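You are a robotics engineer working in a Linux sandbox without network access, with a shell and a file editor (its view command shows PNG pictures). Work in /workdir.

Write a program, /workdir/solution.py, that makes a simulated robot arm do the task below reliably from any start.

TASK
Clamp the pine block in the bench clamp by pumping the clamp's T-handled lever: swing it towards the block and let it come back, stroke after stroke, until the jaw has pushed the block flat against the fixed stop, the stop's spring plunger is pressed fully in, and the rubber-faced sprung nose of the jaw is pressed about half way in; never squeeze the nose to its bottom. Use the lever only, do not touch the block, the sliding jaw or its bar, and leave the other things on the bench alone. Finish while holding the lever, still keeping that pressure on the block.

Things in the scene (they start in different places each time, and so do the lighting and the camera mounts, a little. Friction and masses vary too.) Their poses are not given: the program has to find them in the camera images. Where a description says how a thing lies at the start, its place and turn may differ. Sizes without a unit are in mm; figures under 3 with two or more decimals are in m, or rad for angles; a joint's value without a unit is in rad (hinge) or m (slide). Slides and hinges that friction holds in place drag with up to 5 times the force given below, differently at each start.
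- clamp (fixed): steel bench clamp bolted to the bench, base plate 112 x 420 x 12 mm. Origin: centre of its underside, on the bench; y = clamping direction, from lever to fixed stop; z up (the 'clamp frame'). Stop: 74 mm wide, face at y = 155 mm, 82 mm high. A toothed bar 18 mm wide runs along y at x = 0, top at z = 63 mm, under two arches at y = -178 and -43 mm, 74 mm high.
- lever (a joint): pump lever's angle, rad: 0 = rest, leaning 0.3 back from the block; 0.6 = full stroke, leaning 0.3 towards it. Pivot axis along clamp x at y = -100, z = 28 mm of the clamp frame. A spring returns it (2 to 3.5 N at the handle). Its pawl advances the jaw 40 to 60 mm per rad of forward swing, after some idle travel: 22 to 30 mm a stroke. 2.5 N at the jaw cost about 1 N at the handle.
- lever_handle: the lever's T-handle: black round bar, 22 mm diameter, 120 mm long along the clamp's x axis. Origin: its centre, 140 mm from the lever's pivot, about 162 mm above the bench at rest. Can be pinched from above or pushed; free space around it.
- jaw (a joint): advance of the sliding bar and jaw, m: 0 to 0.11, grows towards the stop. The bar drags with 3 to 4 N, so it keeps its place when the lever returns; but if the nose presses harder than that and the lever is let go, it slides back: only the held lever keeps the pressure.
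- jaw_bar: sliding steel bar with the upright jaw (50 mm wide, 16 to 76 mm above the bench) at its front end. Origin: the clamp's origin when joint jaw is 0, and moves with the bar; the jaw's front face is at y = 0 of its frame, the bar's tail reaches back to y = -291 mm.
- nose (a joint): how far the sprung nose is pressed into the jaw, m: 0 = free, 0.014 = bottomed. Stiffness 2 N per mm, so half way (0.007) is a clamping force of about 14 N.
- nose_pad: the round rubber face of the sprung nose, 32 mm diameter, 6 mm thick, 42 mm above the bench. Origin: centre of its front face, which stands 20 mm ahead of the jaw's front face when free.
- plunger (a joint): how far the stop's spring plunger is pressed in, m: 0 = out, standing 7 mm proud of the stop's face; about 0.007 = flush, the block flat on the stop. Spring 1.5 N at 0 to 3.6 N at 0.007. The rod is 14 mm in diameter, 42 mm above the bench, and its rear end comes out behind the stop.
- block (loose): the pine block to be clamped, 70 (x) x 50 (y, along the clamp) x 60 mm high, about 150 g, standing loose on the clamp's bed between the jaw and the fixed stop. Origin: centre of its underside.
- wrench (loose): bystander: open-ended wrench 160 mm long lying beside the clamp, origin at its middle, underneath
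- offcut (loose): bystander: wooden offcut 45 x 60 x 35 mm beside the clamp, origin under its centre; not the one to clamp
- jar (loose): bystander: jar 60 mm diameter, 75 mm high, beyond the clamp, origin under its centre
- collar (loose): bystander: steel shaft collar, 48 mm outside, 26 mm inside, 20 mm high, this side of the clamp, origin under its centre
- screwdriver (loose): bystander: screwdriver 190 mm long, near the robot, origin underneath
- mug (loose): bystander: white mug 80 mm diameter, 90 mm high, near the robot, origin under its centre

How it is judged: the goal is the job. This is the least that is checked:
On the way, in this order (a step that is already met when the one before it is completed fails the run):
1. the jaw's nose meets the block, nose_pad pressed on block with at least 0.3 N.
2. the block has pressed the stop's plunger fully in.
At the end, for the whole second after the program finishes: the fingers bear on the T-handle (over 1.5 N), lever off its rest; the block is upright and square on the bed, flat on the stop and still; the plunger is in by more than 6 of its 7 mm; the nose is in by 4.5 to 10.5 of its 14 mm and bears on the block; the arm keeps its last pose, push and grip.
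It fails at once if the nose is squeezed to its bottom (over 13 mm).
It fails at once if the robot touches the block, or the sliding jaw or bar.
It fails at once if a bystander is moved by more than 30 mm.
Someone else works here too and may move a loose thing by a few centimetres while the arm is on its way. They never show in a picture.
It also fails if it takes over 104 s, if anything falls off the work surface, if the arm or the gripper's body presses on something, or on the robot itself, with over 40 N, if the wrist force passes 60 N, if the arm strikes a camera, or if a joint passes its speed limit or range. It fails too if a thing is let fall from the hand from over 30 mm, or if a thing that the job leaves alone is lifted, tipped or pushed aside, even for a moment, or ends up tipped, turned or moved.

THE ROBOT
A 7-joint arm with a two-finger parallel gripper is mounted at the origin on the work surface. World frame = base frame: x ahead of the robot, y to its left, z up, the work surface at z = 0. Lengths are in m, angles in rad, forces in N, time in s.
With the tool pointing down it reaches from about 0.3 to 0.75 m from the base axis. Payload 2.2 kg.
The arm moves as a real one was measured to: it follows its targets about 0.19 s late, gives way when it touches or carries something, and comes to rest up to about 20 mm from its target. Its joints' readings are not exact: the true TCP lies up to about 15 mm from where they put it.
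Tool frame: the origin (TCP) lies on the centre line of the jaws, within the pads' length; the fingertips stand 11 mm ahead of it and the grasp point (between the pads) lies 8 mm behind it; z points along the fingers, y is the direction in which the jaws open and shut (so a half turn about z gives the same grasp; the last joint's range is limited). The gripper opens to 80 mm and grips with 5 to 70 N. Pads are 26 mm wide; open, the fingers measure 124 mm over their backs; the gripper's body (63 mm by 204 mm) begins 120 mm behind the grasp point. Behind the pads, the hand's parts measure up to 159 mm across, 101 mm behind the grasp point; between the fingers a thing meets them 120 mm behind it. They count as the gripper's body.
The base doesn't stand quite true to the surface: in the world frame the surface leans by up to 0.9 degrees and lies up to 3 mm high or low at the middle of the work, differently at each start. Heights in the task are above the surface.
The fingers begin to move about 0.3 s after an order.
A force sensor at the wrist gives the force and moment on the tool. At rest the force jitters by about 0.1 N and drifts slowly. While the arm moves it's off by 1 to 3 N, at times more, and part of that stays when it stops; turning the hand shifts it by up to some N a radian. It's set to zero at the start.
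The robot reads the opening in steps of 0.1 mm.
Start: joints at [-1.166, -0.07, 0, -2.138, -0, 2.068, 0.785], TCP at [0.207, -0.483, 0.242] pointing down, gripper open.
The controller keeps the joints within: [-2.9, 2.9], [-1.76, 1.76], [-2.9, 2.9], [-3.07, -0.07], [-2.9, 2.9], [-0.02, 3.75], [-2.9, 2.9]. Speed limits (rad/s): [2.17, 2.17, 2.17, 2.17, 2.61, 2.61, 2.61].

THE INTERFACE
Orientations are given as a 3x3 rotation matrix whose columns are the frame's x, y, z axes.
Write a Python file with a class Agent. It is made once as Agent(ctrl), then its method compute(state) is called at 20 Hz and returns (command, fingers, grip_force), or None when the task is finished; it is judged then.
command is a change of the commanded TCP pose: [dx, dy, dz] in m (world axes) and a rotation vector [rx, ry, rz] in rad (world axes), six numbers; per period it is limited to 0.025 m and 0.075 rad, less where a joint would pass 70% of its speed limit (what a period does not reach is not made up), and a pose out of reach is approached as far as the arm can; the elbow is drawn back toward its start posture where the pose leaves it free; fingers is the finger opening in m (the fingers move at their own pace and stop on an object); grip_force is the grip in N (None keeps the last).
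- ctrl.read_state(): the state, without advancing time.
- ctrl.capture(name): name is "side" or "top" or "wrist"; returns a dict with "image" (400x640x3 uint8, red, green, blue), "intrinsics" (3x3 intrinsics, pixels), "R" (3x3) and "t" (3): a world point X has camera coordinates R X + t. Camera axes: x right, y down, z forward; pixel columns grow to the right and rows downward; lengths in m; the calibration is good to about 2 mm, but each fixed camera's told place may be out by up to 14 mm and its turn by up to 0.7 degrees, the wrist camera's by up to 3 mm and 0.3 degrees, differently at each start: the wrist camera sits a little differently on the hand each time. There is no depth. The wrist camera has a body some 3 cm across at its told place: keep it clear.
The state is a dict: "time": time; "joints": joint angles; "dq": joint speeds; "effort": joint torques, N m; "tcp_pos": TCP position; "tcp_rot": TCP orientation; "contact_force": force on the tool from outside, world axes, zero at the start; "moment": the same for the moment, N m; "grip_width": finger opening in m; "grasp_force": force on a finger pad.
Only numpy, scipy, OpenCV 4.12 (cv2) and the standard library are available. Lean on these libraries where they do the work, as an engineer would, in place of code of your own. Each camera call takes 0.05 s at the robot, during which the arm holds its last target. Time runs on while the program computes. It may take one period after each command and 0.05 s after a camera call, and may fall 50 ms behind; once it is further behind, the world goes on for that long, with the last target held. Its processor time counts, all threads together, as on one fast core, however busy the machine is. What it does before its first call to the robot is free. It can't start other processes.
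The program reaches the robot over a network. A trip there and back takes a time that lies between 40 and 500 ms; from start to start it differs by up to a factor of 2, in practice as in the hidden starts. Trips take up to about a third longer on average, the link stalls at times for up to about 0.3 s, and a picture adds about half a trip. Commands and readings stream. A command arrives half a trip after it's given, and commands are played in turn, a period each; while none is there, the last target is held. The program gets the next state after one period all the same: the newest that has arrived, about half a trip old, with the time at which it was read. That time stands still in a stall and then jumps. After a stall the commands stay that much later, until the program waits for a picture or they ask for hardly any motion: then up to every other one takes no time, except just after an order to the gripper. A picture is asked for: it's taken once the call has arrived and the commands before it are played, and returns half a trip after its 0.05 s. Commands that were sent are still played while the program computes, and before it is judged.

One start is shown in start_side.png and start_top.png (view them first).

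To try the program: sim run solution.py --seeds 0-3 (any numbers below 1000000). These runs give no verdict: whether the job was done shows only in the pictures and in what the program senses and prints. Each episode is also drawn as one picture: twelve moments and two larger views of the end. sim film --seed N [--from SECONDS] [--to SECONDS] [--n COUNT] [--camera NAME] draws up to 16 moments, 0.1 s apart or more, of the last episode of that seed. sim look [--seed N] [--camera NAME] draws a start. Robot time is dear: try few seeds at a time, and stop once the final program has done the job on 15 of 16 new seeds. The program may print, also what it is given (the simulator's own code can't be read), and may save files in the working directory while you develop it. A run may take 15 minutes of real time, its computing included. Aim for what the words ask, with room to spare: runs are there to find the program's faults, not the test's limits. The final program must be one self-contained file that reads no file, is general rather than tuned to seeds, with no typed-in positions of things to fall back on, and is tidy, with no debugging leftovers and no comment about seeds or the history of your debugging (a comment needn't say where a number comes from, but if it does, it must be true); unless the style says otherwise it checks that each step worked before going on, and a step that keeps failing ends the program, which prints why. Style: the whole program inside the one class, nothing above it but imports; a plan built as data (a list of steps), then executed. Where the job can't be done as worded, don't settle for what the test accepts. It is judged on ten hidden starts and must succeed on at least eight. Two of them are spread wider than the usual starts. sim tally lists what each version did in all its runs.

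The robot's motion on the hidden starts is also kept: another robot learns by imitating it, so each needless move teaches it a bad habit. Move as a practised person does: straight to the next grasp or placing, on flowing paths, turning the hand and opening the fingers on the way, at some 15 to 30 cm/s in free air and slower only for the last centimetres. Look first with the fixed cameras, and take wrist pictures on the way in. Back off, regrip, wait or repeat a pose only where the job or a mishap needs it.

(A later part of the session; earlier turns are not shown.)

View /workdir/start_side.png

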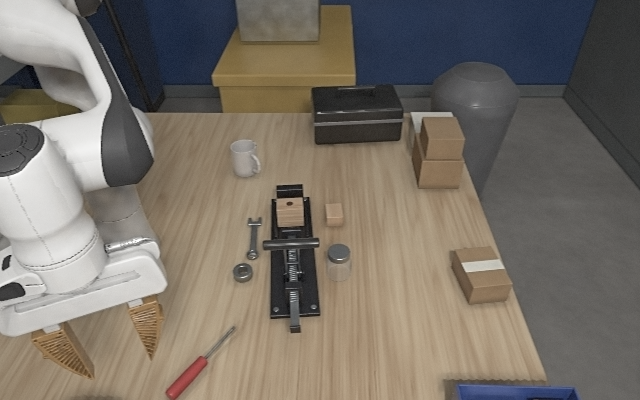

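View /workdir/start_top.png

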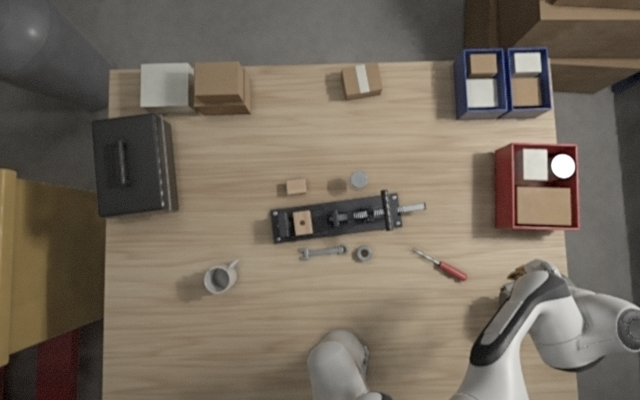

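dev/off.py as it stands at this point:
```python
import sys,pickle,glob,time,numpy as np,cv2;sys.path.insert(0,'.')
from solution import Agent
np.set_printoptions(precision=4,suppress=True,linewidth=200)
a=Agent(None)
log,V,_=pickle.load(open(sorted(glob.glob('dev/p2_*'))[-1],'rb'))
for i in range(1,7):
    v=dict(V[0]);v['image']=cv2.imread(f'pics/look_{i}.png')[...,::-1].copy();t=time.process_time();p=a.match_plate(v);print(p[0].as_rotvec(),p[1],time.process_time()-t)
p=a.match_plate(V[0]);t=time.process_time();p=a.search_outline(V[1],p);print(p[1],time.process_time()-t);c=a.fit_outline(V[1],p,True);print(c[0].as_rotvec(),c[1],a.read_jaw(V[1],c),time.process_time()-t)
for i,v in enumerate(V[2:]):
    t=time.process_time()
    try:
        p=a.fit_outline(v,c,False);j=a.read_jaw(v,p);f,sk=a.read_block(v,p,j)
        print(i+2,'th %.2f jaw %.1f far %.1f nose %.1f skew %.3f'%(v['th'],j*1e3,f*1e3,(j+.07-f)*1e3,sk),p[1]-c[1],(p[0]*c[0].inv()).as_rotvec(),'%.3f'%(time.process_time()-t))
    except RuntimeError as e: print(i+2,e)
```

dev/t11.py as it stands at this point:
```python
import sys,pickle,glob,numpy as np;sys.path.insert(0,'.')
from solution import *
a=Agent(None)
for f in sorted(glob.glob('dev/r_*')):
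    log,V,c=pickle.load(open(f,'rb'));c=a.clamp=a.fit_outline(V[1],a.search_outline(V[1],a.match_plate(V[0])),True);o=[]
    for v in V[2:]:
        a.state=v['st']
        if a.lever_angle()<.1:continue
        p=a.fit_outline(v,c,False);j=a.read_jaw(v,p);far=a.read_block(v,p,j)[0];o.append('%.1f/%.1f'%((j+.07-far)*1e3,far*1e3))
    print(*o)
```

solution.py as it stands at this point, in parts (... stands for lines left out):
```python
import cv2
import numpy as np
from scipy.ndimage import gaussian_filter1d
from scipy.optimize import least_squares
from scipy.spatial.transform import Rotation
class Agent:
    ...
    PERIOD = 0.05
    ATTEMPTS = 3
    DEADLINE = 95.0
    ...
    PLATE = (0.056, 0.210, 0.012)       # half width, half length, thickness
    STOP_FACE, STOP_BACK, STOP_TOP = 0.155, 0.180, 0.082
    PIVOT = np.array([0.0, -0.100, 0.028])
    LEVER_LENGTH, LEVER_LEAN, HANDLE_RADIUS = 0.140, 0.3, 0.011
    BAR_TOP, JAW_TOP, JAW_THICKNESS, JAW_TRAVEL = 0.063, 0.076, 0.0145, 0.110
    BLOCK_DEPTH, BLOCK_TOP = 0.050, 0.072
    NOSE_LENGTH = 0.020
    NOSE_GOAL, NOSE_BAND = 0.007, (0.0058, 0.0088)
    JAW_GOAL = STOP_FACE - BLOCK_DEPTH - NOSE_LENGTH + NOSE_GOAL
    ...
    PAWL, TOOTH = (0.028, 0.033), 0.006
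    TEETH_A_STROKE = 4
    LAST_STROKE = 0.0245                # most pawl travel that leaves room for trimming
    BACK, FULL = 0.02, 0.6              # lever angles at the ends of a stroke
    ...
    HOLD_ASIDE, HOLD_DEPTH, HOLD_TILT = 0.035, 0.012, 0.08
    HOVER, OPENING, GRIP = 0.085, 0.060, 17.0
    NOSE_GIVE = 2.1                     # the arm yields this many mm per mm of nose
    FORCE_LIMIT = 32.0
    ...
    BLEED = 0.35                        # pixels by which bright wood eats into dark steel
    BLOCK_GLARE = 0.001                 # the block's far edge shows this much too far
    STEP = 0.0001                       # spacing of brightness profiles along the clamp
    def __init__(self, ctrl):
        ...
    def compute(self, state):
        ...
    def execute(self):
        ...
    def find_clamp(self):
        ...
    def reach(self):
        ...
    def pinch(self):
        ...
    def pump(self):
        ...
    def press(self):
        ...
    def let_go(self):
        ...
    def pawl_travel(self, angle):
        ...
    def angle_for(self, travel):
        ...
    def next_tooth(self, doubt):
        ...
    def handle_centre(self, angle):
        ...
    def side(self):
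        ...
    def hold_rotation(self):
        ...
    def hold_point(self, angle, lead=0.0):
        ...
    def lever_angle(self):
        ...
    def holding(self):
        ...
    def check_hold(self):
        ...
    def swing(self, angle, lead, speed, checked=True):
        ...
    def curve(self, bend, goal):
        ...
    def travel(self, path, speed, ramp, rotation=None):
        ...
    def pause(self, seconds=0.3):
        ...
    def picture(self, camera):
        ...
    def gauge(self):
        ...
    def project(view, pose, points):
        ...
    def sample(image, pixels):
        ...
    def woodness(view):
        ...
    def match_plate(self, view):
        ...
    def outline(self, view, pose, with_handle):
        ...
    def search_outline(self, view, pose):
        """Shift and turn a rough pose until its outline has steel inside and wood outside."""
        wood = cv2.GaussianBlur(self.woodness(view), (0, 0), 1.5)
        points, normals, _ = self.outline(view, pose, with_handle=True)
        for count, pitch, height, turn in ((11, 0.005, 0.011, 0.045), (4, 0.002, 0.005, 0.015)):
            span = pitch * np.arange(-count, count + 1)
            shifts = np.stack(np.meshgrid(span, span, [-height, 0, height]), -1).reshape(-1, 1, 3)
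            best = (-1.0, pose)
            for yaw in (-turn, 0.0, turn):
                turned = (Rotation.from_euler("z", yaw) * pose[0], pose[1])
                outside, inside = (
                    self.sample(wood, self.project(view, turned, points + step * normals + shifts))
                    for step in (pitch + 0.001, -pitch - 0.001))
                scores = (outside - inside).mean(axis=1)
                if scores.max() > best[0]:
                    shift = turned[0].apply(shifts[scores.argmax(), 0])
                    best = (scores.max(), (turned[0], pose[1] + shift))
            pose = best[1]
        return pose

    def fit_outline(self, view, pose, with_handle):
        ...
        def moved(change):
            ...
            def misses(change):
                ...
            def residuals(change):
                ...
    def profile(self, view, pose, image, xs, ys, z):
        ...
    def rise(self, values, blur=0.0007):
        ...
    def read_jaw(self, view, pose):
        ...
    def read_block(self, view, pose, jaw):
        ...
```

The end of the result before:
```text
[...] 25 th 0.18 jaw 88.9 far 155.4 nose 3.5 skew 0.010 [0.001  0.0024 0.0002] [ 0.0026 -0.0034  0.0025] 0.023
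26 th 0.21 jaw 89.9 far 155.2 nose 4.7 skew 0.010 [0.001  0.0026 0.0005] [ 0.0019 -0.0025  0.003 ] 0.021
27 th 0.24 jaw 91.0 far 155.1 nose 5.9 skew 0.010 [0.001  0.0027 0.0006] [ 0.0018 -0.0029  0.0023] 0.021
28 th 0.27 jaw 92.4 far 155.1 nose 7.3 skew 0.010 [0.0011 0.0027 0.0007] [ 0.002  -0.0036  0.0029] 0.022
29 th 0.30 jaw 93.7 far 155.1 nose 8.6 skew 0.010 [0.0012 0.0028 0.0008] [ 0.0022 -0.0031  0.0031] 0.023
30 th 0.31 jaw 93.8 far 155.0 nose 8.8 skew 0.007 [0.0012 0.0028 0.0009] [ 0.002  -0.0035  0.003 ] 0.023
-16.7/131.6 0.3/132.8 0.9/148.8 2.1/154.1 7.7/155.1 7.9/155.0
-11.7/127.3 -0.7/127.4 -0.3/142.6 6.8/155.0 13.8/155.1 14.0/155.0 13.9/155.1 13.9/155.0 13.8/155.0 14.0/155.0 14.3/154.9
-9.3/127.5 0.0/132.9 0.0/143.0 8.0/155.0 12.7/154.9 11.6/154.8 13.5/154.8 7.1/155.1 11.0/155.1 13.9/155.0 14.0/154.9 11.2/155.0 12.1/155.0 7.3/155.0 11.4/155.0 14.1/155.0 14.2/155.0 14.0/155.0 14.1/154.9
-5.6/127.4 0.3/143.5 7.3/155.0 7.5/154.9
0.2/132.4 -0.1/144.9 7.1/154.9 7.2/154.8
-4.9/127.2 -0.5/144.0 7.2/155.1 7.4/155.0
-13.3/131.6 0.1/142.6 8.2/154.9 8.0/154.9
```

```bash
cd /workdir; python - <<'E'
s=open('solution.py').read()
def rep(a,b):
    global s
    assert s.count(a)==1,a
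    s=s.replace(a,b)
rep("""        points, normals, _ = self.outline(view, pose, with_handle=True)
""","""        points, normals, names = self.outline(view, pose, with_handle=True)
        weights = np.where(names == "side", 0.5, 1.0)     # the long sides say little about y
""")
rep("scores = (outside - inside).mean(axis=1)","scores = np.average(outside - inside, axis=1, weights=weights)")
open('solution.py','w').write(s)
E
python dev/stress.py; cat solution.py; awk 'length>100' solution.py
```

```text
[0.   0.   0.23 0.71 0.7  0.5  0.3  0.2  0.5  0.15]
[0.   0.   0.32 0.45 1.4  0.3  0.6  0.35 0.6  0.6 ]
((0.0573423563929788, np.float64(1.0421901605933754), 'wrist', (0.0, 0.0)), True, {np.str_('front'): np.int64(21), np.str_('handle'): np.int64(11), np.str_('side'): np.int64(27)}, array([ -3.38, -24.74,  22.08]), np.float64(0.017077967474726036), array([ 3.4 ,  6.23, -4.22, 12.63, -0.14,  8.6 ]))
[0.   0.   0.24 0.17 1.2  0.2  0.4  0.35 0.5  0.4 ]
((0.05014367342364409, np.float64(0.7292534256217066), 'wrist', (0.0, 0.0)), True, {np.str_('front'): np.int64(16), np.str_('handle'): np.int64(9), np.str_('side'): np.int64(26)}, array([-10.04, -19.83,  17.87]), np.float64(0.017870903534999896), array([  5.97,  -2.88,   4.33,   7.41,  -2.37, -16.94]))
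((0.04197074763398942, np.float64(1.3414447520834176), 'wrist', (0.0, 0.0)), True, {np.str_('front'): np.int64(21), np.str_('handle'): np.int64(9), np.str_('side'): np.int64(26)}, array([-11.52, -20.74,  18.81]), np.float64(0.018814731530457363), array([ 2.27, -0.59,  4.13,  7.46, -0.49,  4.25]))
[7.07 0.   0.51 0.38 1.53 0.6  0.3  0.2  0.5  0.45]
((0.03457279522110114, np.float64(0.9728629506277059), 'wrist', (0.0, 0.0)), True, {np.str_('front'): np.int64(19), np.str_('handle'): np.int64(8), np.str_('side'): np.int64(27)}, array([  3.21, -17.19,  16.51]), np.float64(0.0165096689894711), array([  2.72,   3.74,  -1.66,   6.03,   3.18, -14.08]))
[0.   0.   0.58 0.65 1.07 0.4  0.4  0.3  0.4  0.3 ]
((0.031008378862500116, np.float64(0.946360961063495), 'wrist', (0.0, 0.0)), True, {np.str_('front'): np.int64(21), np.str_('handle'): np.int64(10), np.str_('side'): np.int64(25)}, array([-10.66, -22.49,  23.84]), np.float64(0.018840230351075925), array([  2.51,   1.62,  -0.67,   8.7 ,  -6.93, -13.22]))
import cv2
import numpy as np
from scipy.ndimage import gaussian_filter1d
from scipy.optimize import least_squares
from scipy.spatial.transform import Rotation


class Agent:
    """Clamps the block by pinching the clamp's T-handle and pumping it.

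    The top camera finds the clamp and the wrist camera places it exactly. The
    bar's drag is too uncertain for the wrist force to tell the clamping force,
    so the jaw and the nose are read from a wrist picture after each stroke.
    A step is a generator of robot commands that raises RuntimeError if it fails.
    Units are m, rad, N and s; a pose of the clamp is (Rotation, origin).
    """

    PERIOD = 0.05
    ATTEMPTS = 3
    DEADLINE = 95.0

    # The clamp, in its own frame.
    PLATE = (0.056, 0.210, 0.012)       # half width, half length, thickness
    STOP_FACE, STOP_BACK, STOP_TOP = 0.155, 0.180, 0.082
    PIVOT = np.array([0.0, -0.100, 0.028])
    LEVER_LENGTH, LEVER_LEAN, HANDLE_RADIUS = 0.140, 0.3, 0.011
    BAR_TOP, JAW_TOP, JAW_THICKNESS, JAW_TRAVEL = 0.063, 0.076, 0.0145, 0.110
    BLOCK_DEPTH, BLOCK_TOP = 0.050, 0.072
    NOSE_LENGTH = 0.020
    NOSE_GOAL, NOSE_BAND = 0.007, (0.0058, 0.0088)
    JAW_GOAL = STOP_FACE - BLOCK_DEPTH - NOSE_LENGTH + NOSE_GOAL

    # The ratchet: at lever angle a the pawl has moved PAWL[0] * a + PAWL[1] * a**2.
    PAWL, TOOTH = (0.028, 0.033), 0.006
    TEETH_A_STROKE = 4
    LAST_STROKE = 0.0245                # most pawl travel that leaves room for trimming
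    BACK, FULL = 0.02, 0.6              # lever angles at the ends of a stroke

    # The hold: beside the lever's arms, tipped so that the camera sees the stop.
    HOLD_ASIDE, HOLD_DEPTH, HOLD_TILT = 0.035, 0.012, 0.08
    HOVER, OPENING, GRIP = 0.085, 0.060, 17.0
    NOSE_GIVE = 2.1                     # the arm yields this many mm per mm of nose
    FORCE_LIMIT = 32.0

    # The pictures.
    BLEED = 0.35                        # pixels by which bright wood eats into dark steel
    BLOCK_GLARE = 0.001                 # the block's far edge shows this much too far
    STEP = 0.0001                       # spacing of brightness profiles along the clamp

    def __init__(self, ctrl):
        self.ctrl = ctrl
        self.state = None
        self.target_pos = self.target_rot = None
        self.fingers = self.OPENING
        self.force_zero = np.zeros(3)
        self.clamp = None
        self.rest_error = np.zeros(3)   # where the arm stops, less where it is sent
        self.hold_shift = 0.0           # where the handle was felt, less where it was seen
        self.jaw = None
        self.tooth = None               # jaw advance less pawl travel, in the last stroke
        self.lead = 0.018               # the soft arm is sent this far past a stroke's end
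        self.sent = (0.0, 0.0)          # lever angle and lead last commanded
        self.peak = 0.0                 # largest lever angle of the present stroke
        self.plan = [
            # name, step, recovery after a failure, step to go on from then
            ("find the clamp", self.find_clamp, self.pause, "find the clamp"),
            ("reach over the handle", self.reach, self.pause, "reach over the handle"),
            ("pinch the handle", self.pinch, self.let_go, "reach over the handle"),
            ("pump the jaw forward", self.pump, self.let_go, "reach over the handle"),
            ("press the nose half way in", self.press, self.let_go, "reach over the handle"),
        ]
        self.commands = self.execute()

    def compute(self, state):
        self.state = state
        if self.target_pos is None:
            self.target_pos = np.array(state["tcp_pos"])
            self.target_rot = Rotation.from_matrix(state["tcp_rot"])
        if state["time"] > self.DEADLINE:
            print("Giving up: out of time.")
            return None
        return next(self.commands, None)

    def execute(self):
        """Run the plan, going back after a failure until a step has failed too often."""
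        names = [entry[0] for entry in self.plan]
        failures = dict.fromkeys(names, 0)
        index = 0
        while index < len(self.plan):
            name, step, recover, resume = self.plan[index]
            try:
                yield from step()
                index += 1
            except RuntimeError as reason:
                failures[name] += 1
                if failures[name] == self.ATTEMPTS:
                    print(f"Giving up: could not {name}: {reason}.")
                    return
                print(f"Could not {name}: {reason}. Trying again.")
                yield from recover()
                index = names.index(resume)

    # ------------------------------------------------------------------ steps

    def find_clamp(self):
        """Place the clamp roughly with the top camera; the arm stays still."""
        self.clamp = self.match_plate(self.picture("top"))
        yield from ()

    def reach(self):
        """Go above the handle and place the clamp and its jaw with the wrist camera."""
        goal = self.hold_point(0.0) + [0, 0, self.HOVER]
        bend = goal + 0.25 * (self.target_pos - goal)
        bend[2] += 0.08 * np.linalg.norm(self.target_pos - goal)
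        yield from self.travel(self.curve(bend, goal), 0.30, 0.45, self.hold_rotation())
        view = self.picture("wrist")
        self.clamp = self.search_outline(view, self.clamp)
        self.clamp = self.fit_outline(view, self.clamp, with_handle=True)
        self.jaw = self.read_jaw(view, self.clamp)

    def pinch(self):
        """Come down astride the handle, closing the fingers on arrival."""
        self.hold_shift = 0.0
        goal = self.hold_point(0.0)
        bend = goal + [0, 0, self.HOVER / 2]
        self.force_zero = np.array(self.state["contact_force"])
        for command in self.travel(self.curve(bend, goal), 0.16, 0.4, self.hold_rotation()):
            yield command
            if np.linalg.norm(self.target_pos - goal) < 0.022:    # the fingers start late
                self.fingers = 0.0
        self.sent = (0.0, 0.0)
        for _ in range(round(2.5 / self.PERIOD)):
            if self.state["grasp_force"] > 0.4 * self.GRIP:
                break
            yield from self.pause(self.PERIOD)
        miss = self.state["tcp_pos"] - goal
        across, _, up = self.clamp[0].inv().apply(miss)
        if abs(across) > 0.016 or not -0.010 < up < 0.009:
            self.rest_error += miss
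            raise RuntimeError(f"the hand stopped {1000 * np.linalg.norm(miss):.0f} mm off")
        self.check_hold()
        self.hold_shift = np.clip(self.LEVER_LENGTH * self.lever_angle(), -0.004, 0.004)

    def pump(self):
        """Stroke and return until one more stroke can finish the job."""
        while (way := self.JAW_GOAL - self.LAST_STROKE - self.next_tooth(-0.001)) > 0:
            teeth = np.ceil(way / self.TOOTH)
            share = np.ceil(teeth / np.ceil(teeth / self.TEETH_A_STROKE))
            # Half a tooth extra, so that the pawl is sure to drop in on its way back.
            aim = self.angle_for((share + 0.5) * self.TOOTH)
            yield from self.swing(aim, self.lead, 0.16)
            yield from self.pause(0.15)
            jaw, nose, short, _ = self.gauge()
            self.peak = self.lever_angle()
            idle = self.pawl_travel(self.peak) - (jaw - self.jaw)
            if not -self.TOOTH < idle < 2 * self.TOOTH:
                raise RuntimeError("the jaw does not follow the lever")
            if nose > self.NOSE_BAND[0] and short > 0.004:
                raise RuntimeError("the block sticks short of the stop")
            self.tooth = jaw - self.pawl_travel(self.peak)
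            yield from self.swing(self.BACK, 0.0, 0.19)
            self.jaw = self.tooth + self.pawl_travel(self.peak)
            self.lead = np.clip(self.lead + self.LEVER_LENGTH * (aim - self.peak), 0.0, 0.045)

    def press(self):
        """Make the last stroke, trim it by the nose's reading and keep holding."""
        travel = self.JAW_GOAL - self.next_tooth(+0.001)
        lead = self.lead + self.NOSE_GIVE * self.NOSE_GOAL
        for speed in [0.13] + [0.06] * 5:
            yield from self.swing(self.angle_for(travel), lead, speed)
            yield from self.pause(0.35)
            self.jaw, nose, short, skew = self.gauge()
            if self.NOSE_BAND[0] <= nose <= self.NOSE_BAND[1]:
                break
            if self.lever_angle() > self.FULL - 0.01 and nose < self.NOSE_GOAL:
                raise RuntimeError("the lever ran out of stroke")
            lack = np.clip(self.NOSE_GOAL - nose, -0.003, 0.005)
            travel += lack
            lead += lack * self.NOSE_GIVE
        else:
            raise RuntimeError(f"the nose stays at {1000 * nose:.1f} mm")
        if short > 0.003 or abs(skew) > 0.08:
            raise RuntimeError("the block is not flat on the stop")
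        print(f"Clamped: nose in {1000 * nose:.1f} mm, jaw at {1000 * self.jaw:.1f} mm, "
              f"lever held at {self.lever_angle():.2f} rad.")

    def let_go(self):
        """Bring the lever back if it is held, open the fingers and rise clear."""
        if self.holding():
            yield from self.swing(self.BACK, 0.0, 0.15, checked=False)
        self.fingers = self.OPENING
        yield from self.pause(0.6)
        goal = self.target_pos + [0, 0, self.HOVER]
        yield from self.travel(self.curve((self.target_pos + goal) / 2, goal), 0.15, 0.3)

    # ---------------------------------------------------------------- strokes

    def pawl_travel(self, angle):
        return self.PAWL[0] * angle + self.PAWL[1] * angle ** 2

    def angle_for(self, travel):
        """Lever angle at which the pawl has moved this far."""
        angles = np.linspace(0.0, self.FULL + 0.05, 60)
        return np.interp(travel, self.pawl_travel(angles), angles)

    def next_tooth(self, doubt):
        """Jaw advance less pawl travel in the coming stroke; doubt tips a close call."""
        if self.tooth is None:
            return self.jaw
        return self.tooth + self.TOOTH * np.floor((self.jaw + doubt - self.tooth) / self.TOOTH)

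    def handle_centre(self, angle):
        lean = angle - self.LEVER_LEAN
        return self.PIVOT + self.LEVER_LENGTH * np.array([0.0, np.sin(lean), np.cos(lean)])

    def side(self):
        """+1 or -1: the way along the clamp's x that leads away from the robot."""
        turn, origin = self.clamp
        return np.copysign(1.0, turn.apply([1.0, 0, 0]) @ origin)

    def hold_rotation(self):
        down = Rotation.from_matrix(np.diag([self.side(), -self.side(), -1.0]))
        return self.clamp[0] * Rotation.from_euler("x", self.HOLD_TILT) * down

    def hold_point(self, angle, lead=0.0):
        """TCP target for a lever angle. The hand rises as the handle rolls on its pad."""
        drop = self.HOLD_DEPTH - self.HANDLE_RADIUS * angle
        offset = [-self.side() * self.HOLD_ASIDE, self.hold_shift + lead, -drop]
        turn, origin = self.clamp
        return origin + turn.apply(self.handle_centre(angle) + offset) - self.rest_error

    def lever_angle(self):
        turn, origin = self.clamp
        held = turn.inv().apply(self.state["tcp_pos"] - origin)
        ahead = held[1] - self.hold_shift - self.PIVOT[1]
        return self.LEVER_LEAN + np.arcsin(np.clip(ahead / self.LEVER_LENGTH, -1, 1))

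    def holding(self):
        return abs(self.state["grip_width"] - 2 * self.HANDLE_RADIUS) < 0.007

    def check_hold(self):
        if not self.holding():
            raise RuntimeError("the handle is not between the fingers")
        if np.linalg.norm(self.state["contact_force"] - self.force_zero) > self.FORCE_LIMIT:
            raise RuntimeError("the lever resists too hard")

    def swing(self, angle, lead, speed, checked=True):
        """Lead the held handle along its arc."""
        arc = np.linspace(self.sent, (angle, lead), 20)
        path = np.array([self.target_pos] + [self.hold_point(*point) for point in arc[1:]])
        for command in self.travel(path, speed, 0.3):
            self.sent = arc[np.linalg.norm(path - self.target_pos, axis=1).argmin()]
            yield command
            self.peak = max(self.peak, self.lever_angle())
            if checked:
                self.check_hold()

    # ----------------------------------------------------------------- motion

    def curve(self, bend, goal):
        """Quadratic Bezier path from the present target."""
        u = np.linspace(0, 1, 40)[:, None]
        return (1 - u) ** 2 * self.target_pos + 2 * u * (1 - u) * bend + u ** 2 * goal

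    def travel(self, path, speed, ramp, rotation=None):
        """Follow a path with smooth speed ramps, turning the hand on the way."""
        first = self.target_rot
        turn = np.zeros(3) if rotation is None else (rotation * first.inv()).as_rotvec()
        along = np.r_[0, np.linalg.norm(np.diff(path, axis=0), axis=1).cumsum()]
        cruise = max(along[-1] / speed, np.linalg.norm(turn) / 0.9, self.PERIOD)
        pace = np.convolve(np.ones(int(np.ceil(cruise / self.PERIOD))),
                           np.hanning(round(ramp / self.PERIOD) + 3)[1:-1])
        for done in pace.cumsum() / pace.sum():
            pos = np.array([np.interp(done * along[-1], along, axis) for axis in path.T])
            rot = Rotation.from_rotvec(done * turn) * first
            change = np.r_[pos - self.target_pos, (rot * self.target_rot.inv()).as_rotvec()]
            self.target_pos, self.target_rot = pos, rot
            yield change, self.fingers, self.GRIP

    def pause(self, seconds=0.3):
        for _ in range(round(seconds / self.PERIOD)):
            yield np.zeros(6), self.fingers, self.GRIP

    # ----------------------------------------------------------------- vision

    def picture(self, camera):
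        view = self.ctrl.capture(camera)
        self.state = self.ctrl.read_state()
        return view

    def gauge(self):
        """Look along the clamp: jaw advance, nose depth, block's gap to the stop, its skew."""
        for left in reversed(range(self.ATTEMPTS)):
            view = self.picture("wrist")
            self.check_hold()
            try:
                pose = self.fit_outline(view, self.clamp, with_handle=False)
                jaw = self.read_jaw(view, pose)
                far_face, skew = self.read_block(view, pose, jaw)
            except RuntimeError:
                if left:
                    continue
                raise
            nose = jaw + self.NOSE_LENGTH + self.BLOCK_DEPTH - far_face
            return jaw, nose, self.STOP_FACE - far_face, skew

    @staticmethod
    def project(view, pose, points):
        """Pixels of points given in the clamp frame."""
        turn, origin = pose
        seen = (points @ turn.as_matrix().T + origin) @ view["R"].T + view["t"]
        seen = seen @ view["intrinsics"].T
        return seen[..., :2] / seen[..., 2:]

    @staticmethod
    def sample(image, pixels):
        return cv2.remap(image, pixels.astype(np.float32), None, cv2.INTER_LINEAR,
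                         borderMode=cv2.BORDER_REPLICATE)

    @staticmethod
    def woodness(view):
        """0 on steel, 1 on wood, lit or in shadow."""
        red, _, blue = cv2.split(cv2.GaussianBlur(view["image"].astype(np.float32), (0, 0), 0.6))
        return np.clip((red - blue) / (red + blue + 20) / 0.14, 0, 1)

    def match_plate(self, view):
        """Rough pose of the clamp: the dark rectangle on the bench within the arm's reach."""
        half_x, half_y, top = self.PLATE
        cell, rim = 0.005, 0.025
        x, y = np.meshgrid(np.arange(0.1, 0.95, cell), np.arange(-0.6, 0.6, cell), indexing="ij")
        world = (Rotation.identity(), np.zeros(3))
        red = cv2.GaussianBlur(view["image"][..., 0].astype(np.float32), (0, 0), 0.7)
        bench = self.sample(red, self.project(view, world, np.dstack([x, y, np.full_like(x, top)])))
        level = np.median(bench)
        dark = np.clip((0.75 * level - bench) / (0.3 * level), 0, 1)
        span = cell * np.arange(-50, 51)
        dx, dy = np.meshgrid(span, span, indexing="ij")
        best = (-1.0, None, None)
        for yaw in np.radians(np.arange(-90, 90, 3)):
            across = np.abs(dx * np.cos(yaw) + dy * np.sin(yaw))
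            along = np.abs(dy * np.cos(yaw) - dx * np.sin(yaw))
            plate = (across < half_x) & (along < half_y)
            around = (across < half_x + rim) & (along < half_y + rim) & ~plate
            scores = cv2.filter2D(dark, -1, np.float32(plate / plate.sum() - around / around.sum()))
            _, score, _, (column, row) = cv2.minMaxLoc(scores)
            if score > best[0]:
                best = (score, yaw, np.array([x[row, column], y[row, column], 0.0]))
        score, yaw, origin = best
        if score < 0.4:
            raise RuntimeError("no base plate shows in the top picture")
        # The pine block marks the stop's end.
        bed = np.linspace([0, 0.04, self.BLOCK_TOP], [0, self.STOP_FACE, self.BLOCK_TOP], 30)[None]
        wood = self.woodness(view)
        poses = [(Rotation.from_euler("z", yaw + flip), origin) for flip in (0, np.pi)]
        return max(poses, key=lambda pose: self.sample(wood, self.project(view, pose, bed)).mean())

    def outline(self, view, pose, with_handle):
        """Points on the clamp's silhouette, their outward normals and their edges' names."""
        half_x, half_y, top = self.PLATE
        eye = pose[0].inv().apply(-view["R"].T @ view["t"] - pose[1])
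        near = np.copysign(1.0, eye[0])
        back = (self.STOP_BACK, self.STOP_TOP)
        edges = [("front", [-0.033, *back], [0.033, *back], [0, 1, 0], 12),
                 ("front", [near * 0.044, half_y, top], [near * 0.053, half_y, top], [0, 1, 0], 10)]
        for s in (-1, 1):
            z = 0.0 if s * eye[0] > half_x else top
            edges += [("side", [s * half_x, -0.2, z], [s * half_x, 0.15, z], [s, 0, 0], 30),
                      ("rear", [s * 0.034, -half_y, top], [s * 0.052, -half_y, top], [0, -1, 0], 7)]
            if with_handle:
                centre = self.handle_centre(0.0)
                normal = s * np.cross([1, 0, 0], eye - centre)
                normal /= np.linalg.norm(normal)
                rim = centre + self.HANDLE_RADIUS * normal
                edges.append(("handle", rim - [0.055, 0, 0], rim + [0.055, 0, 0], normal, 20))
        points = np.vstack([np.linspace(a, b, count) for _, a, b, _, count in edges])
        counts = [edge[4] for edge in edges]
        normals = np.repeat(np.array([edge[3] for edge in edges], float), counts, axis=0)
        return points, normals, np.repeat([edge[0] for edge in edges], counts)

    def search_outline(self, view, pose):
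        """Shift and turn a rough pose until its outline has steel inside and wood outside."""
        wood = cv2.GaussianBlur(self.woodness(view), (0, 0), 1.5)
        points, normals, names = self.outline(view, pose, with_handle=True)
        weights = np.where(names == "side", 0.5, 1.0)     # the long sides say little about y
        for count, pitch, height, turn in ((11, 0.005, 0.011, 0.045), (4, 0.002, 0.005, 0.015)):
            span = pitch * np.arange(-count, count + 1)
            shifts = np.stack(np.meshgrid(span, span, [-height, 0, height]), -1).reshape(-1, 1, 3)
            best = (-1.0, pose)
            for yaw in (-turn, 0.0, turn):
                turned = (Rotation.from_euler("z", yaw) * pose[0], pose[1])
                outside, inside = (
                    self.sample(wood, self.project(view, turned, points + step * normals + shifts))
                    for step in (pitch + 0.001, -pitch - 0.001))
                scores = np.average(outside - inside, axis=1, weights=weights)
                if scores.max() > best[0]:
                    shift = turned[0].apply(shifts[scores.argmax(), 0])
                    best = (scores.max(), (turned[0], pose[1] + shift))
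            pose = best[1]
        return pose

    def fit_outline(self, view, pose, with_handle):
        """Refine a pose by fitting the outline to the dark-to-wood edges next to it."""
        wood = self.woodness(view)
        shade = cv2.GaussianBlur(view["image"][..., 0].astype(np.float32), (0, 0), 0.6) + 35 * wood
        size = np.array(wood.shape[::-1])
        spread = np.array([0.02 if with_handle else 0.002] * 3 + [0.005, 0.005, 0.05])

        def moved(change):
            return Rotation.from_rotvec(change[3:]) * pose[0], pose[1] + change[:3]

        change = np.zeros(6)
        for reach in (9, 4, 3):
            now = moved(change)
            points, normals, names = self.outline(view, now, with_handle)
            pixels = self.project(view, now, points)
            outward = self.project(view, now, points + 0.001 * normals) - pixels
            outward /= np.linalg.norm(outward, axis=1, keepdims=True)
            steps = np.arange(-reach - 3, reach + 3.1, 0.25)
            lines = pixels[:, None] + steps[:, None] * outward[:, None]
            slope = 4 * gaussian_filter1d(self.sample(shade, lines), 2, axis=1, order=1)
            rows, at = np.arange(len(points)), slope[:, 12:-12].argmax(axis=1) + 12
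            found = lines[rows, at] + self.BLEED * outward
            good = ((slope[rows, at] > 12) & (self.sample(wood, lines)[rows, at + 12] > 0.5)
                    & (pixels > 5).all(axis=1) & (pixels < size - 6).all(axis=1))

            def misses(change):
                return ((self.project(view, moved(change), points) - found) * outward).sum(axis=1)

            def residuals(change):
                softened = reach / 5 * np.arcsinh(misses(change)[good] / (reach / 5))
                return np.r_[softened, change / spread]

            change = least_squares(residuals, change, x_scale=spread, max_nfev=10).x
        fitted = names[good & (np.abs(misses(change)) < 1.5)]
        needed = {"side": 25, "rear": 4, "handle": 8 if with_handle else 0}
        if any((fitted == name).sum() < count for name, count in needed.items()):
            raise RuntimeError("the clamp's outline does not show in the wrist picture")
        return moved(change)

    def profile(self, view, pose, image, xs, ys, z):
        """An image's values along the clamp's y at height z, averaged over x = xs[0] to xs[1]."""
        x, y = np.meshgrid(np.linspace(*xs, 11), ys)
        pixels = self.project(view, pose, np.dstack([x, y, np.full_like(x, z)]))
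        return self.sample(image, pixels).mean(axis=1)

    def rise(self, values, blur=0.0007):
        """A profile's slope per mm."""
        return gaussian_filter1d(values, blur / self.STEP, order=1) * 0.001 / self.STEP

    def read_jaw(self, view, pose):
        """Jaw advance. The bright bar fades out behind the dark jaw; three edges place it."""
        red, _, blue = cv2.split(view["image"].astype(np.float32) + 10)
        fronts = np.arange(-0.016, self.JAW_TRAVEL + 0.010, self.STEP)
        backs = fronts - self.JAW_THICKNESS
        bar, left, right = (self.profile(view, pose, blue, xs, backs, self.BAR_TOP)
                            for xs in ((-0.006, 0.006), (-0.018, -0.013), (0.013, 0.018)))
        stripe = np.maximum(bar - np.maximum(left, right), 0)
        fade = np.convolve(stripe, np.repeat([-1, 1], 120) / 120, "same")
        if fade.max() < 12:
            raise RuntimeError("the bar does not show in the wrist picture")
        bar_end = -np.maximum(self.rise(np.log(bar)), self.rise(np.log(bar / (left + right))))
        top = self.profile(view, pose, blue, (-0.020, 0.020), backs, self.JAW_TOP)
        top_edge = np.minimum(self.rise(np.log(top)), 0.3)
        warmth = (red - blue) / (red + blue)
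        front_edge = sum(
            self.rise(self.profile(view, pose, warmth, xs, fronts, self.JAW_TOP), 0.0012)
            for xs in ((-0.021, -0.015), (0.015, 0.021)))
        ahead = fronts - fronts[fade.argmax()]
        scores = (bar_end + 0.4 * top_edge + 1.5 * front_edge) * (ahead > -0.003) * (ahead < 0.013)
        if scores.max() < 0.08:
            raise RuntimeError("the jaw does not show in the wrist picture")
        return fronts[scores.argmax()]

    def read_block(self, view, pose, jaw):
        """Place and skew of the block's far face, from its top edge either side of the middle."""
        red = view["image"][..., 0].astype(np.float32) + 20
        ys = np.arange(jaw + 0.8 * self.BLOCK_DEPTH, self.STOP_FACE + 0.006, self.STEP)
        faces = []
        for xs in ((-0.026, -0.014), (0.014, 0.026)):
            top = self.profile(view, pose, red, xs, ys, self.BLOCK_TOP)
            darkening = -self.rise(np.log(top), 0.0015)
            if darkening.max() < 0.08:
                raise RuntimeError("the block does not show in the wrist picture")
            near = np.abs(ys - ys[darkening.argmax()]) < 0.003
            faces.append(ys[(near * self.rise(top)).argmin()] - self.BLOCK_GLARE)
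        return np.mean(faces), (faces[1] - faces[0]) / 0.040
```

```bash
cd /workdir; python - <<'E'
s=open('solution.py').read()
def rep(a,b):
    global s
    assert s.count(a)==1,a
    s=s.replace(a,b)
rep("""        points, normals, names = self.outline(view, pose, with_handle=True)
        weights = np.where(names == "side", 0.5, 1.0)     # the long sides say little about y
""","""        points, normals, _ = (part[::2] for part in self.outline(view, pose, with_handle=True))
""")
rep("scores = np.average(outside - inside, axis=1, weights=weights)","scores = (outside - inside).mean(axis=1)")
rep("""        for count, pitch, height, turn in ((11, 0.005, 0.011, 0.045), (4, 0.002, 0.005, 0.015)):
            span = pitch * np.arange(-count, count + 1)
            shifts = np.stack(np.meshgrid(span, span, [-height, 0, height]), -1).reshape(-1, 1, 3)
""","""        for count, pitch, turn in ((11, 0.005, 0.045), (4, 0.002, 0.015)):
            span, heights = pitch * np.arange(-count, count + 1), 1.8 * pitch * np.arange(-2, 3)
            shifts = np.stack(np.meshgrid(span, span, heights), axis=-1).reshape(-1, 1, 3)
""")
rep('''        """Shift and turn a rough pose until its outline has steel inside and wood outside."""''','''        """Move a rough pose, coarsely then finely, until it has steel inside and wood outside."""''')
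open('solution.py','w').write(s)
E
sed -i 's/range(40)/range(60)/' dev/stress.py; python dev/stress.py; python dev/off.py | sed -n '7,8p'; awk 'length>100' solution.py
```

```text
[0.   0.   0.27 0.73 0.6  0.5  0.3  0.3  0.6  0.15]
[0.   0.   0.28 0.52 1.43 0.4  0.6  0.3  0.4  0.5 ]
[0.   0.   0.17 0.16 1.21 0.4  0.5  0.35 0.8  0.5 ]
[7.07 0.   0.53 0.32 1.1  0.9  0.5  0.6  0.3  0.35]
[0.   0.   0.42 0.74 0.77 0.5  0.3  0.25 0.6  0.3 ]
[ 0.5827 -0.0441 -0.0036] 0.07307973000000012
[-0.0004 -0.001  -0.3489] [ 0.5824 -0.0476  0.0037] 0.011199999999999835 0.10002843000000006
```

```bash
cd /workdir; sim run solution.py --seeds 100-103
```

```text
seed 100: ran (17.28 s, 0.38 s of it while the program computed)
  peaks (forces smoothed over 0.04 s; joint_speed as a share of its limit): {'wrist_N': 16.32, 'joint_speed': 0.18}
  printed:
    Could not reach over the handle: the clamp's outline does not show in the wrist picture. Trying again.
    Clamped: nose in 8.0 mm, jaw at 92.4 mm, lever held at 0.48 rad.
seed 101: ran (12.9 s, 0.26 s of it while the program computed)
  peaks (forces smoothed over 0.04 s; joint_speed as a share of its limit): {'wrist_N': 13.13, 'joint_speed': 0.19}
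  printed:
    Clamped: nose in 7.5 mm, jaw at 92.7 mm, lever held at 0.37 rad.
seed 102: ran (13.22 s, 0.25 s of it while the program computed)
  peaks (forces smoothed over 0.04 s; joint_speed as a share of its limit): {'wrist_N': 15.64, 'joint_speed': 0.21}
  printed:
    Clamped: nose in 7.8 mm, jaw at 92.7 mm, lever held at 0.49 rad.
seed 103: ran (17.21 s, 0.27 s of it while the program computed)
  peaks (forces smoothed over 0.04 s; joint_speed as a share of its limit): {'wrist_N': 14.65, 'joint_speed': 0.21}
  printed:
    Clamped: nose in 7.3 mm, jaw at 92.0 mm, lever held at 0.47 rad.
seed 100 drawn, picture: /workdir/pics/film_16_100.png
seed 101 drawn, picture: /workdir/pics/film_16_101.png
seed 102 drawn, picture: /workdir/pics/film_16_102.png
seed 103 drawn, picture: /workdir/pics/film_16_103.png
4 run
```

```bash
cd /workdir; cat solution.py dev/wrap.txt > dev/logged.py; sim run dev/logged.py --seeds 100; cat > dev/t12.py <<'E'
import sys,pickle,glob,numpy as np,cv2;sys.path.insert(0,'.')
from solution import *
a=Agent(None)
log,V,c=pickle.load(open(sorted(glob.glob('dev/r_*'))[-1],'rb'));I=[]
t=a.match_plate(V[0]);print(t[1],t[0].as_rotvec(),c[1],c[0].as_rotvec())
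for v in V[1:3]:
    p=a.search_outline(v,v['clamp']);print(p[1],p[0].as_rotvec())
    im=cv2.resize(v['image'][...,::-1],None,fx=2.5,fy=2.5,interpolation=cv2.INTER_CUBIC)
    for q,col in((p,(0,0,255)),(c,(0,255,0))):
        for u in a.project(v,q,a.outline(v,q,True)[0]):cv2.circle(im,tuple(((u+.5)*2.5).astype(int)),2,col,-1)
    I.append(im[100:750])
    try:a.fit_outline(v,p,True)
    except RuntimeError as e:
        L=e.__traceback__.tb_next.tb_frame.f_locals;print(np.unique(L['fitted'],return_counts=True),L['change'])
cv2.imwrite('/tmp/a.png',np.vstack(I))
E
python dev/t12.py
```

View /tmp/a.png

```text
seed 100: ran (18.63 s, 0.38 s of it while the program computed)
  peaks (forces smoothed over 0.04 s; joint_speed as a share of its limit): {'wrist_N': 16.46, 'joint_speed': 0.18}
  printed:
    Could not reach over the handle: the clamp's outline does not show in the wrist picture. Trying again.
    t 6.6 pinched jaw 16.5 th 0.016 off [-1.7  2.2 -0.9] clamp [593.3  53.   -1.5] [ -0.9   0.2 -19.2]
    t 8.1 sent 0.479 lead 18.0 th 0.432 tooth 11.7 | jaw 30.0 nose -29.1 short 25.9 skew 0.020 off [-1.3  0.  -1.4] F [-0.  -9.9  1.8]
    t 10.6 sent 0.575 lead 24.6 th 0.557 tooth 29.3 | jaw 55.2 nose -3.8 short 26.0 skew 0.023 off [-1.4  0.   0.1] F [ -0.4 -10.5   3.2]
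    t 13.0 sent 0.479 lead 27.0 th 0.486 tooth 53.9 | jaw 75.3 nose 0.8 short 10.5 skew 0.008 off [-1.2  0.   0.5] F [  0.1 -10.3   2.7]
    t 15.8 sent 0.464 lead 40.7 th 0.479 tooth 71.4 | jaw 92.4 nose 8.0 short 0.6 skew 0.007 off [-0.8  0.   1.1] F [ -2.4 -15.7   5.6]
    Clamped: nose in 8.0 mm, jaw at 92.4 mm, lever held at 0.48 rad.
    t 17.1 sent 0.464 lead 40.7 th 0.480 tooth 71.5 | jaw 92.5 nose 8.1 short 0.6 skew 0.007 off [-0.8  0.   1.1] F [ -2.1 -15.7   5.7]
seed 100 drawn, picture: /workdir/pics/film_17_100.png
1 run
[0.58  0.045 0.   ] [ 0.          0.         -0.31415927] [ 0.59332079  0.05299528 -0.00154246] [-0.01510731  0.00344644 -0.33476033]
[ 0.59349932  0.05428305 -0.009     ] [ 0.          0.         -0.32915927]
(array(['front', 'handle', 'rear', 'side'], dtype='<U6'), array([22,  7, 10, 52])) [-0.00011776 -0.00036542  0.00644165 -0.01130407  0.00579796 -0.00328321]
[ 0.59285283  0.05239042 -0.009     ] [ 0.          0.         -0.32915927]
```

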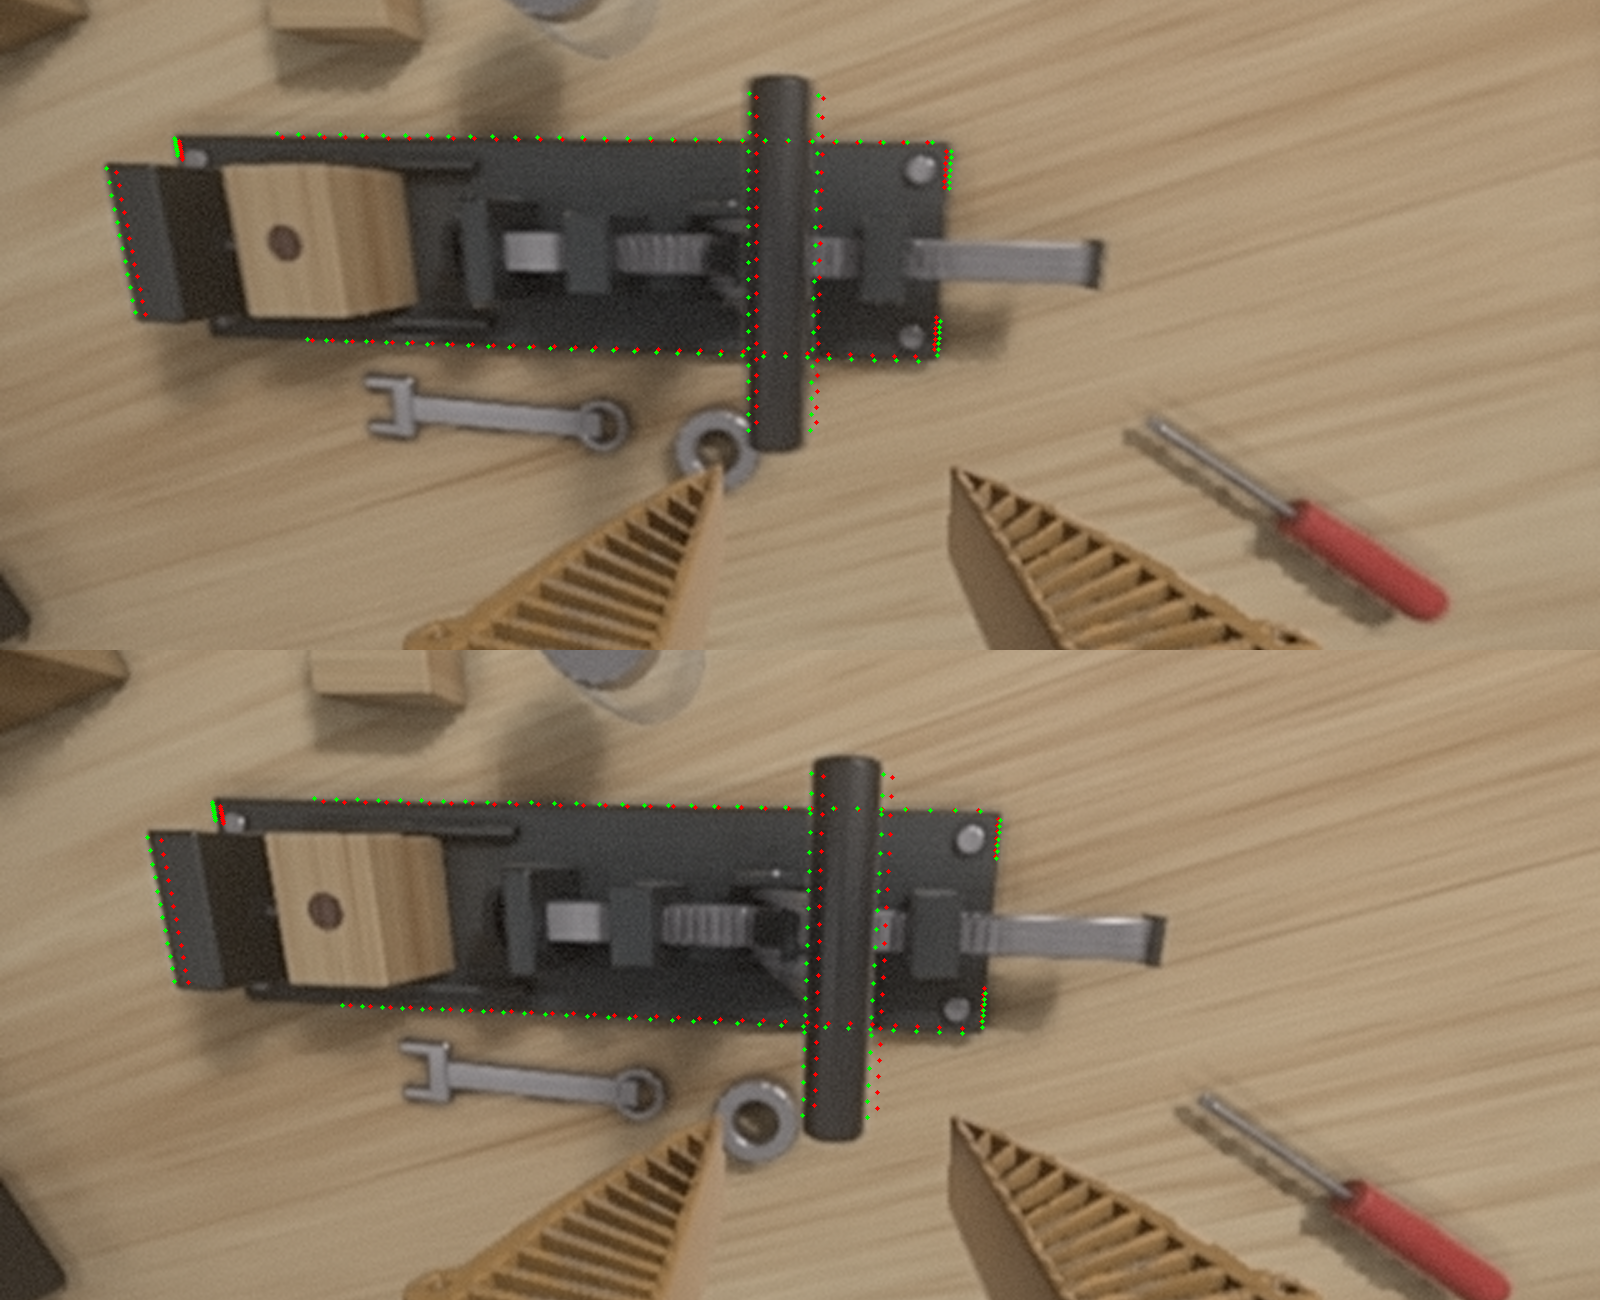

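```bash
cd /workdir; python - <<'E'
s=open('solution.py').read()
def rep(a,b):
    global s
    assert s.count(a)==1,a
    s=s.replace(a,b)
rep("rim = centre + self.HANDLE_RADIUS * normal","rim = centre + (self.HANDLE_RADIUS - self.HANDLE_GLOSS) * normal")
rep("    STEP = 0.0001 ","    HANDLE_GLOSS = 0.0009               # this much of the handle's rim mirrors the bench\n    STEP = 0.0001 ")
rep("np.abs(misses(change)) < 1.5)]","np.abs(misses(change)) < 2.0)]")
rep('"handle": 8 if','"handle": 5 if')
open('solution.py','w').write(s)
open('dev/sdbg.py','w').write(s.replace("        needed = {","        self.dbg=[int((fitted==n).sum()) for n in('front','side','rear','handle')]\n        needed = {").replace("        if scores.max() < 0.08","        self.dbg+=[round(float(fade.max())),round(float(scores.max()),2)]\n        if scores.max() < 0.08").replace("            if darkening.max()","            self.dbg+=[round(float(darkening.max()),2)]\n            if darkening.max()"))
E
cat > dev/t13.py <<'E'
import sys,pickle,glob,numpy as np;sys.path.insert(0,'dev')
from sdbg import *
a=Agent(None)
for f in sorted(glob.glob('dev/p2_*'))[-1:]+sorted(glob.glob('dev/r_*'))[3:]:
    log,V,c=pickle.load(open(f,'rb'));c=a.clamp=a.fit_outline(V[1],a.search_outline(V[1],a.match_plate(V[0])),True);a.read_jaw(V[1],c);h=a.dbg;o=[]
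    for v in V[2:]:
        a.state=v['st']
        if a.lever_angle()<.25:continue
        p=a.fit_outline(v,c,False);j=a.read_jaw(v,p);far=a.read_block(v,p,j)[0];o.append(a.dbg)
    print('hover',h,'strokes min',np.min(o,0),'end %.1f %.1f'%((j+.07-far)*1e3,far*1e3))
E
python dev/t13.py; python dev/stress.py
```

```text
hover [22, 52, 14, 16, 83, 0.36] strokes min [10.   51.   14.    0.   77.    0.23  0.24  0.24] end 8.8 155.0
hover [22, 54, 14, 18, 62, 0.37] strokes min [22.   48.   13.    0.   49.    0.38  0.26  0.26] end 7.4 154.9
hover [22, 54, 14, 16, 61, 0.4] strokes min [22.   54.   14.    0.   46.    0.38  0.24  0.24] end 7.1 154.8
hover [22, 56, 14, 15, 54, 0.16] strokes min [22.   51.   14.    0.   54.    0.27  0.23  0.22] end 7.5 155.0
hover [22, 55, 14, 16, 64, 0.37] strokes min [22.   53.   14.    0.   57.    0.41  0.25  0.26] end 8.0 154.9
hover [22, 51, 10, 15, 71, 0.27] strokes min [22.   47.   12.    0.   74.    0.31  0.18  0.17] end 8.1 154.4
[0.   0.   0.25 0.17 0.94 0.2  0.4  0.25 0.5  0.2 ]
[0.   0.   0.27 0.22 1.17 0.3  0.7  0.4  0.4  0.55]
[0.   0.   0.17 0.28 1.35 0.5  0.5  0.3  0.8  0.55]
[7.07 0.   0.54 0.36 0.97 0.8  0.5  0.6  0.3  0.4 ]
[0.   0.   0.41 0.23 1.03 0.3  0.3  0.35 0.4  0.25]
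[0.   0.   0.43 0.28 1.75 0.5  0.4  0.3  0.3  0.2 ]
((0.05339148613197693, np.float64(0.842278180203502), 'wrist', (0.0, 0.0)), True, {np.str_('front'): np.int64(22), np.str_('handle'): np.int64(12), np.str_('rear'): np.int64(6), np.str_('side'): np.int64(24)}, array([ -0.55,   2.21, -11.89]), np.float64(0.006107640999993229), array([  0.83,  -1.63,  10.9 , -10.11,   5.35,  -1.71]))
((0.04600543512190619, np.float64(0.7090546241496036), 'wrist', (0.0, 0.0)), True, {np.str_('front'): np.int64(22), np.str_('handle'): np.int64(12), np.str_('rear'): np.int64(5), np.str_('side'): np.int64(24)}, array([-0.33,  0.9 , -8.43]), np.float64(-0.008430937737761449), array([  0.69,  -0.27,   7.17, -10.22,   5.65,  -1.52]))
((0.05766185570533687, np.float64(0.6367020724042731), 'wrist', (0.0, 0.0)), True, {np.str_('front'): np.int64(22), np.str_('handle'): np.int64(9), np.str_('rear'): np.int64(3), np.str_('side'): np.int64(24)}, array([-0.83,  0.62, -9.19]), np.float64(-0.007388695363635235), array([ 1.19,  0.11,  7.79, -8.67,  5.61,  1.97]))
```

```bash
cd /workdir; sed -i 's/slope\[rows, at\] > 12/slope[rows, at] > 7/; s/"side": 25/"side": 22/; s/scores.max() < 0.08/scores.max() < 0.06/' solution.py; python dev/stress.py && python dev/t11.py | tail -5
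```

```text
[0.   0.   0.22 0.16 1.08 0.2  0.3  0.25 0.7  0.15]
[0.   0.   0.26 0.22 1.17 0.3  0.7  0.4  0.5  0.5 ]
[0.   0.   0.21 0.39 1.25 0.5  0.5  0.35 0.8  0.45]
[7.07 0.   0.52 0.33 0.82 0.8  0.4  0.55 0.4  0.5 ]
[0.   0.   0.42 0.22 1.05 0.3  0.3  0.35 0.4  0.25]
[0.   0.   0.55 0.31 1.69 0.4  0.3  0.25 0.3  0.25]
-5.8/127.4 0.2/143.5 7.3/154.9 7.4/154.9
0.1/132.4 -0.2/144.9 7.0/154.9 7.1/154.8
-4.9/127.2 -0.5/144.1 7.3/155.1 7.4/155.1
-13.3/131.5 0.1/142.6 8.1/154.9 8.0/154.9
-29.2/129.1 -3.8/129.0 0.7/144.5 8.0/154.4 8.0/154.4
```

```bash
cd /workdir; for k in "5 -0.016" "6 0.011"; do set -- $k; cat solution.py dev/wrap.txt > dev/forced.py; cat >> dev/forced.py <<E
    def press(s):
        s.lead += $2
        yield from super().press()
E
sim run dev/forced.py --seeds $1; done
```

```text
seed 5: ran (19.97 s, 0.24 s of it while the program computed)
  peaks (forces smoothed over 0.04 s; joint_speed as a share of its limit): {'wrist_N': 14.84, 'joint_speed': 0.18}
  printed:
    t 5.4 pinched jaw 25.5 th 0.024 off [-0.3  3.2 -0.6] clamp [541.6 -15.5  -2.9] [-0.2  0.  -9.3]
    t 7.4 sent 0.575 lead 18.0 th 0.540 tooth 23.8 | jaw 48.6 nose -7.9 short 28.5 skew -0.007 off [ 0.1  0.  -0.3] F [ 0.  -9.8 -0.5]
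    t 10.0 sent 0.479 lead 22.8 th 0.484 tooth 47.8 | jaw 69.1 nose 0.1 short 16.0 skew 0.008 off [0.2 0.  0.7] F [ 0.5 -9.9 -0.9]
    t 12.5 sent 0.249 lead 22.2 th 0.245 tooth 65.5 | jaw 74.4 nose -0.3 short 10.3 skew 0.008 off [0.4 0.  1.2] F [-5.6 -9.2  5.1]
    t 15.2 sent 0.470 lead 21.3 th 0.418 tooth 71.4 | jaw 88.9 nose 3.9 short -0.0 skew 0.012 off [0.8 0.  0.6] F [ -4.4 -12.5   4.2]
    t 16.9 sent 0.522 lead 27.9 th 0.464 tooth 71.3 | jaw 91.4 nose 6.4 short 0.0 skew 0.010 off [0.6 0.  0.8] F [  0.3 -15.3  -0.8]
    Clamped: nose in 6.4 mm, jaw at 91.4 mm, lever held at 0.46 rad.
    t 18.4 sent 0.522 lead 27.9 th 0.464 tooth 71.3 | jaw 91.4 nose 6.5 short 0.1 skew 0.012 off [0.6 0.  0.8] F [  0.3 -15.4  -0.7]
seed 5 drawn, picture: /workdir/pics/film_18_5.png
1 run
seed 6: ran (22.95 s, 0.28 s of it while the program computed)
  peaks (forces smoothed over 0.04 s; joint_speed as a share of its limit): {'wrist_N': 16.93, 'joint_speed': 0.22}
  printed:
    t 5.2 pinched jaw 22.1 th 0.026 off [ 0.6  3.5 -2.6] clamp [651.2 -30.8   1.9] [-0.8  0.2 -5.8]
    t 6.8 sent 0.575 lead 18.0 th 0.531 tooth 18.0 | jaw 42.2 nose -17.8 short 25.0 skew -0.002 off [ 0.8 -0.  -2.5] F [-2.3 -9.7  2. ]
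    t 9.2 sent 0.479 lead 24.1 th 0.466 tooth 41.7 | jaw 61.9 nose 0.1 short 23.2 skew 0.002 off [1.  0.  0.7] F [ -4.2 -10.6   3.8]
    t 11.6 sent 0.372 lead 25.9 th 0.368 tooth 59.4 | jaw 74.2 nose -0.1 short 10.7 skew 0.003 off [0.9 0.  1.4] F [ -5.3 -10.7   4.9]
    t 14.5 sent 0.472 lead 52.2 th 0.506 tooth 71.2 | jaw 93.8 nose 9.0 short 0.2 skew 0.002 off [0.9 0.  1.9] F [ -0.6 -17.9   0.6]
    t 16.0 sent 0.438 lead 48.1 th 0.501 tooth 71.4 | jaw 93.7 nose 8.9 short 0.2 skew 0.002 off [0.8 0.  1.8] F [ -0.4 -14.6   1.4]
    t 17.4 sent 0.405 lead 44.3 th 0.496 tooth 71.8 | jaw 93.8 nose 9.0 short 0.2 skew 0.005 off [0.8 0.  1.7] F [ -0.5 -11.1   2.7]
    t 18.7 sent 0.368 lead 40.1 th 0.491 tooth 72.2 | jaw 93.9 nose 9.0 short 0.1 skew 0.005 off [0.8 0.  1.6] F [-0.6 -8.2  3.1]
    t 20.1 sent 0.329 lead 35.9 th 0.471 tooth 72.3 | jaw 92.8 nose 7.9 short 0.1 skew 0.005 off [0.8 0.  1.7] F [-0.8 -5.9  4.1]
    Clamped: nose in 7.9 mm, jaw at 92.8 mm, lever held at 0.47 rad.
    t 21.4 sent 0.329 lead 35.9 th 0.471 tooth 72.4 | jaw 92.9 nose 8.0 short 0.1 skew 0.002 off [0.8 0.  1.7] F [-1.  -6.   4.1]
seed 6 drawn, picture: /workdir/pics/film_19_6.png
1 run
```

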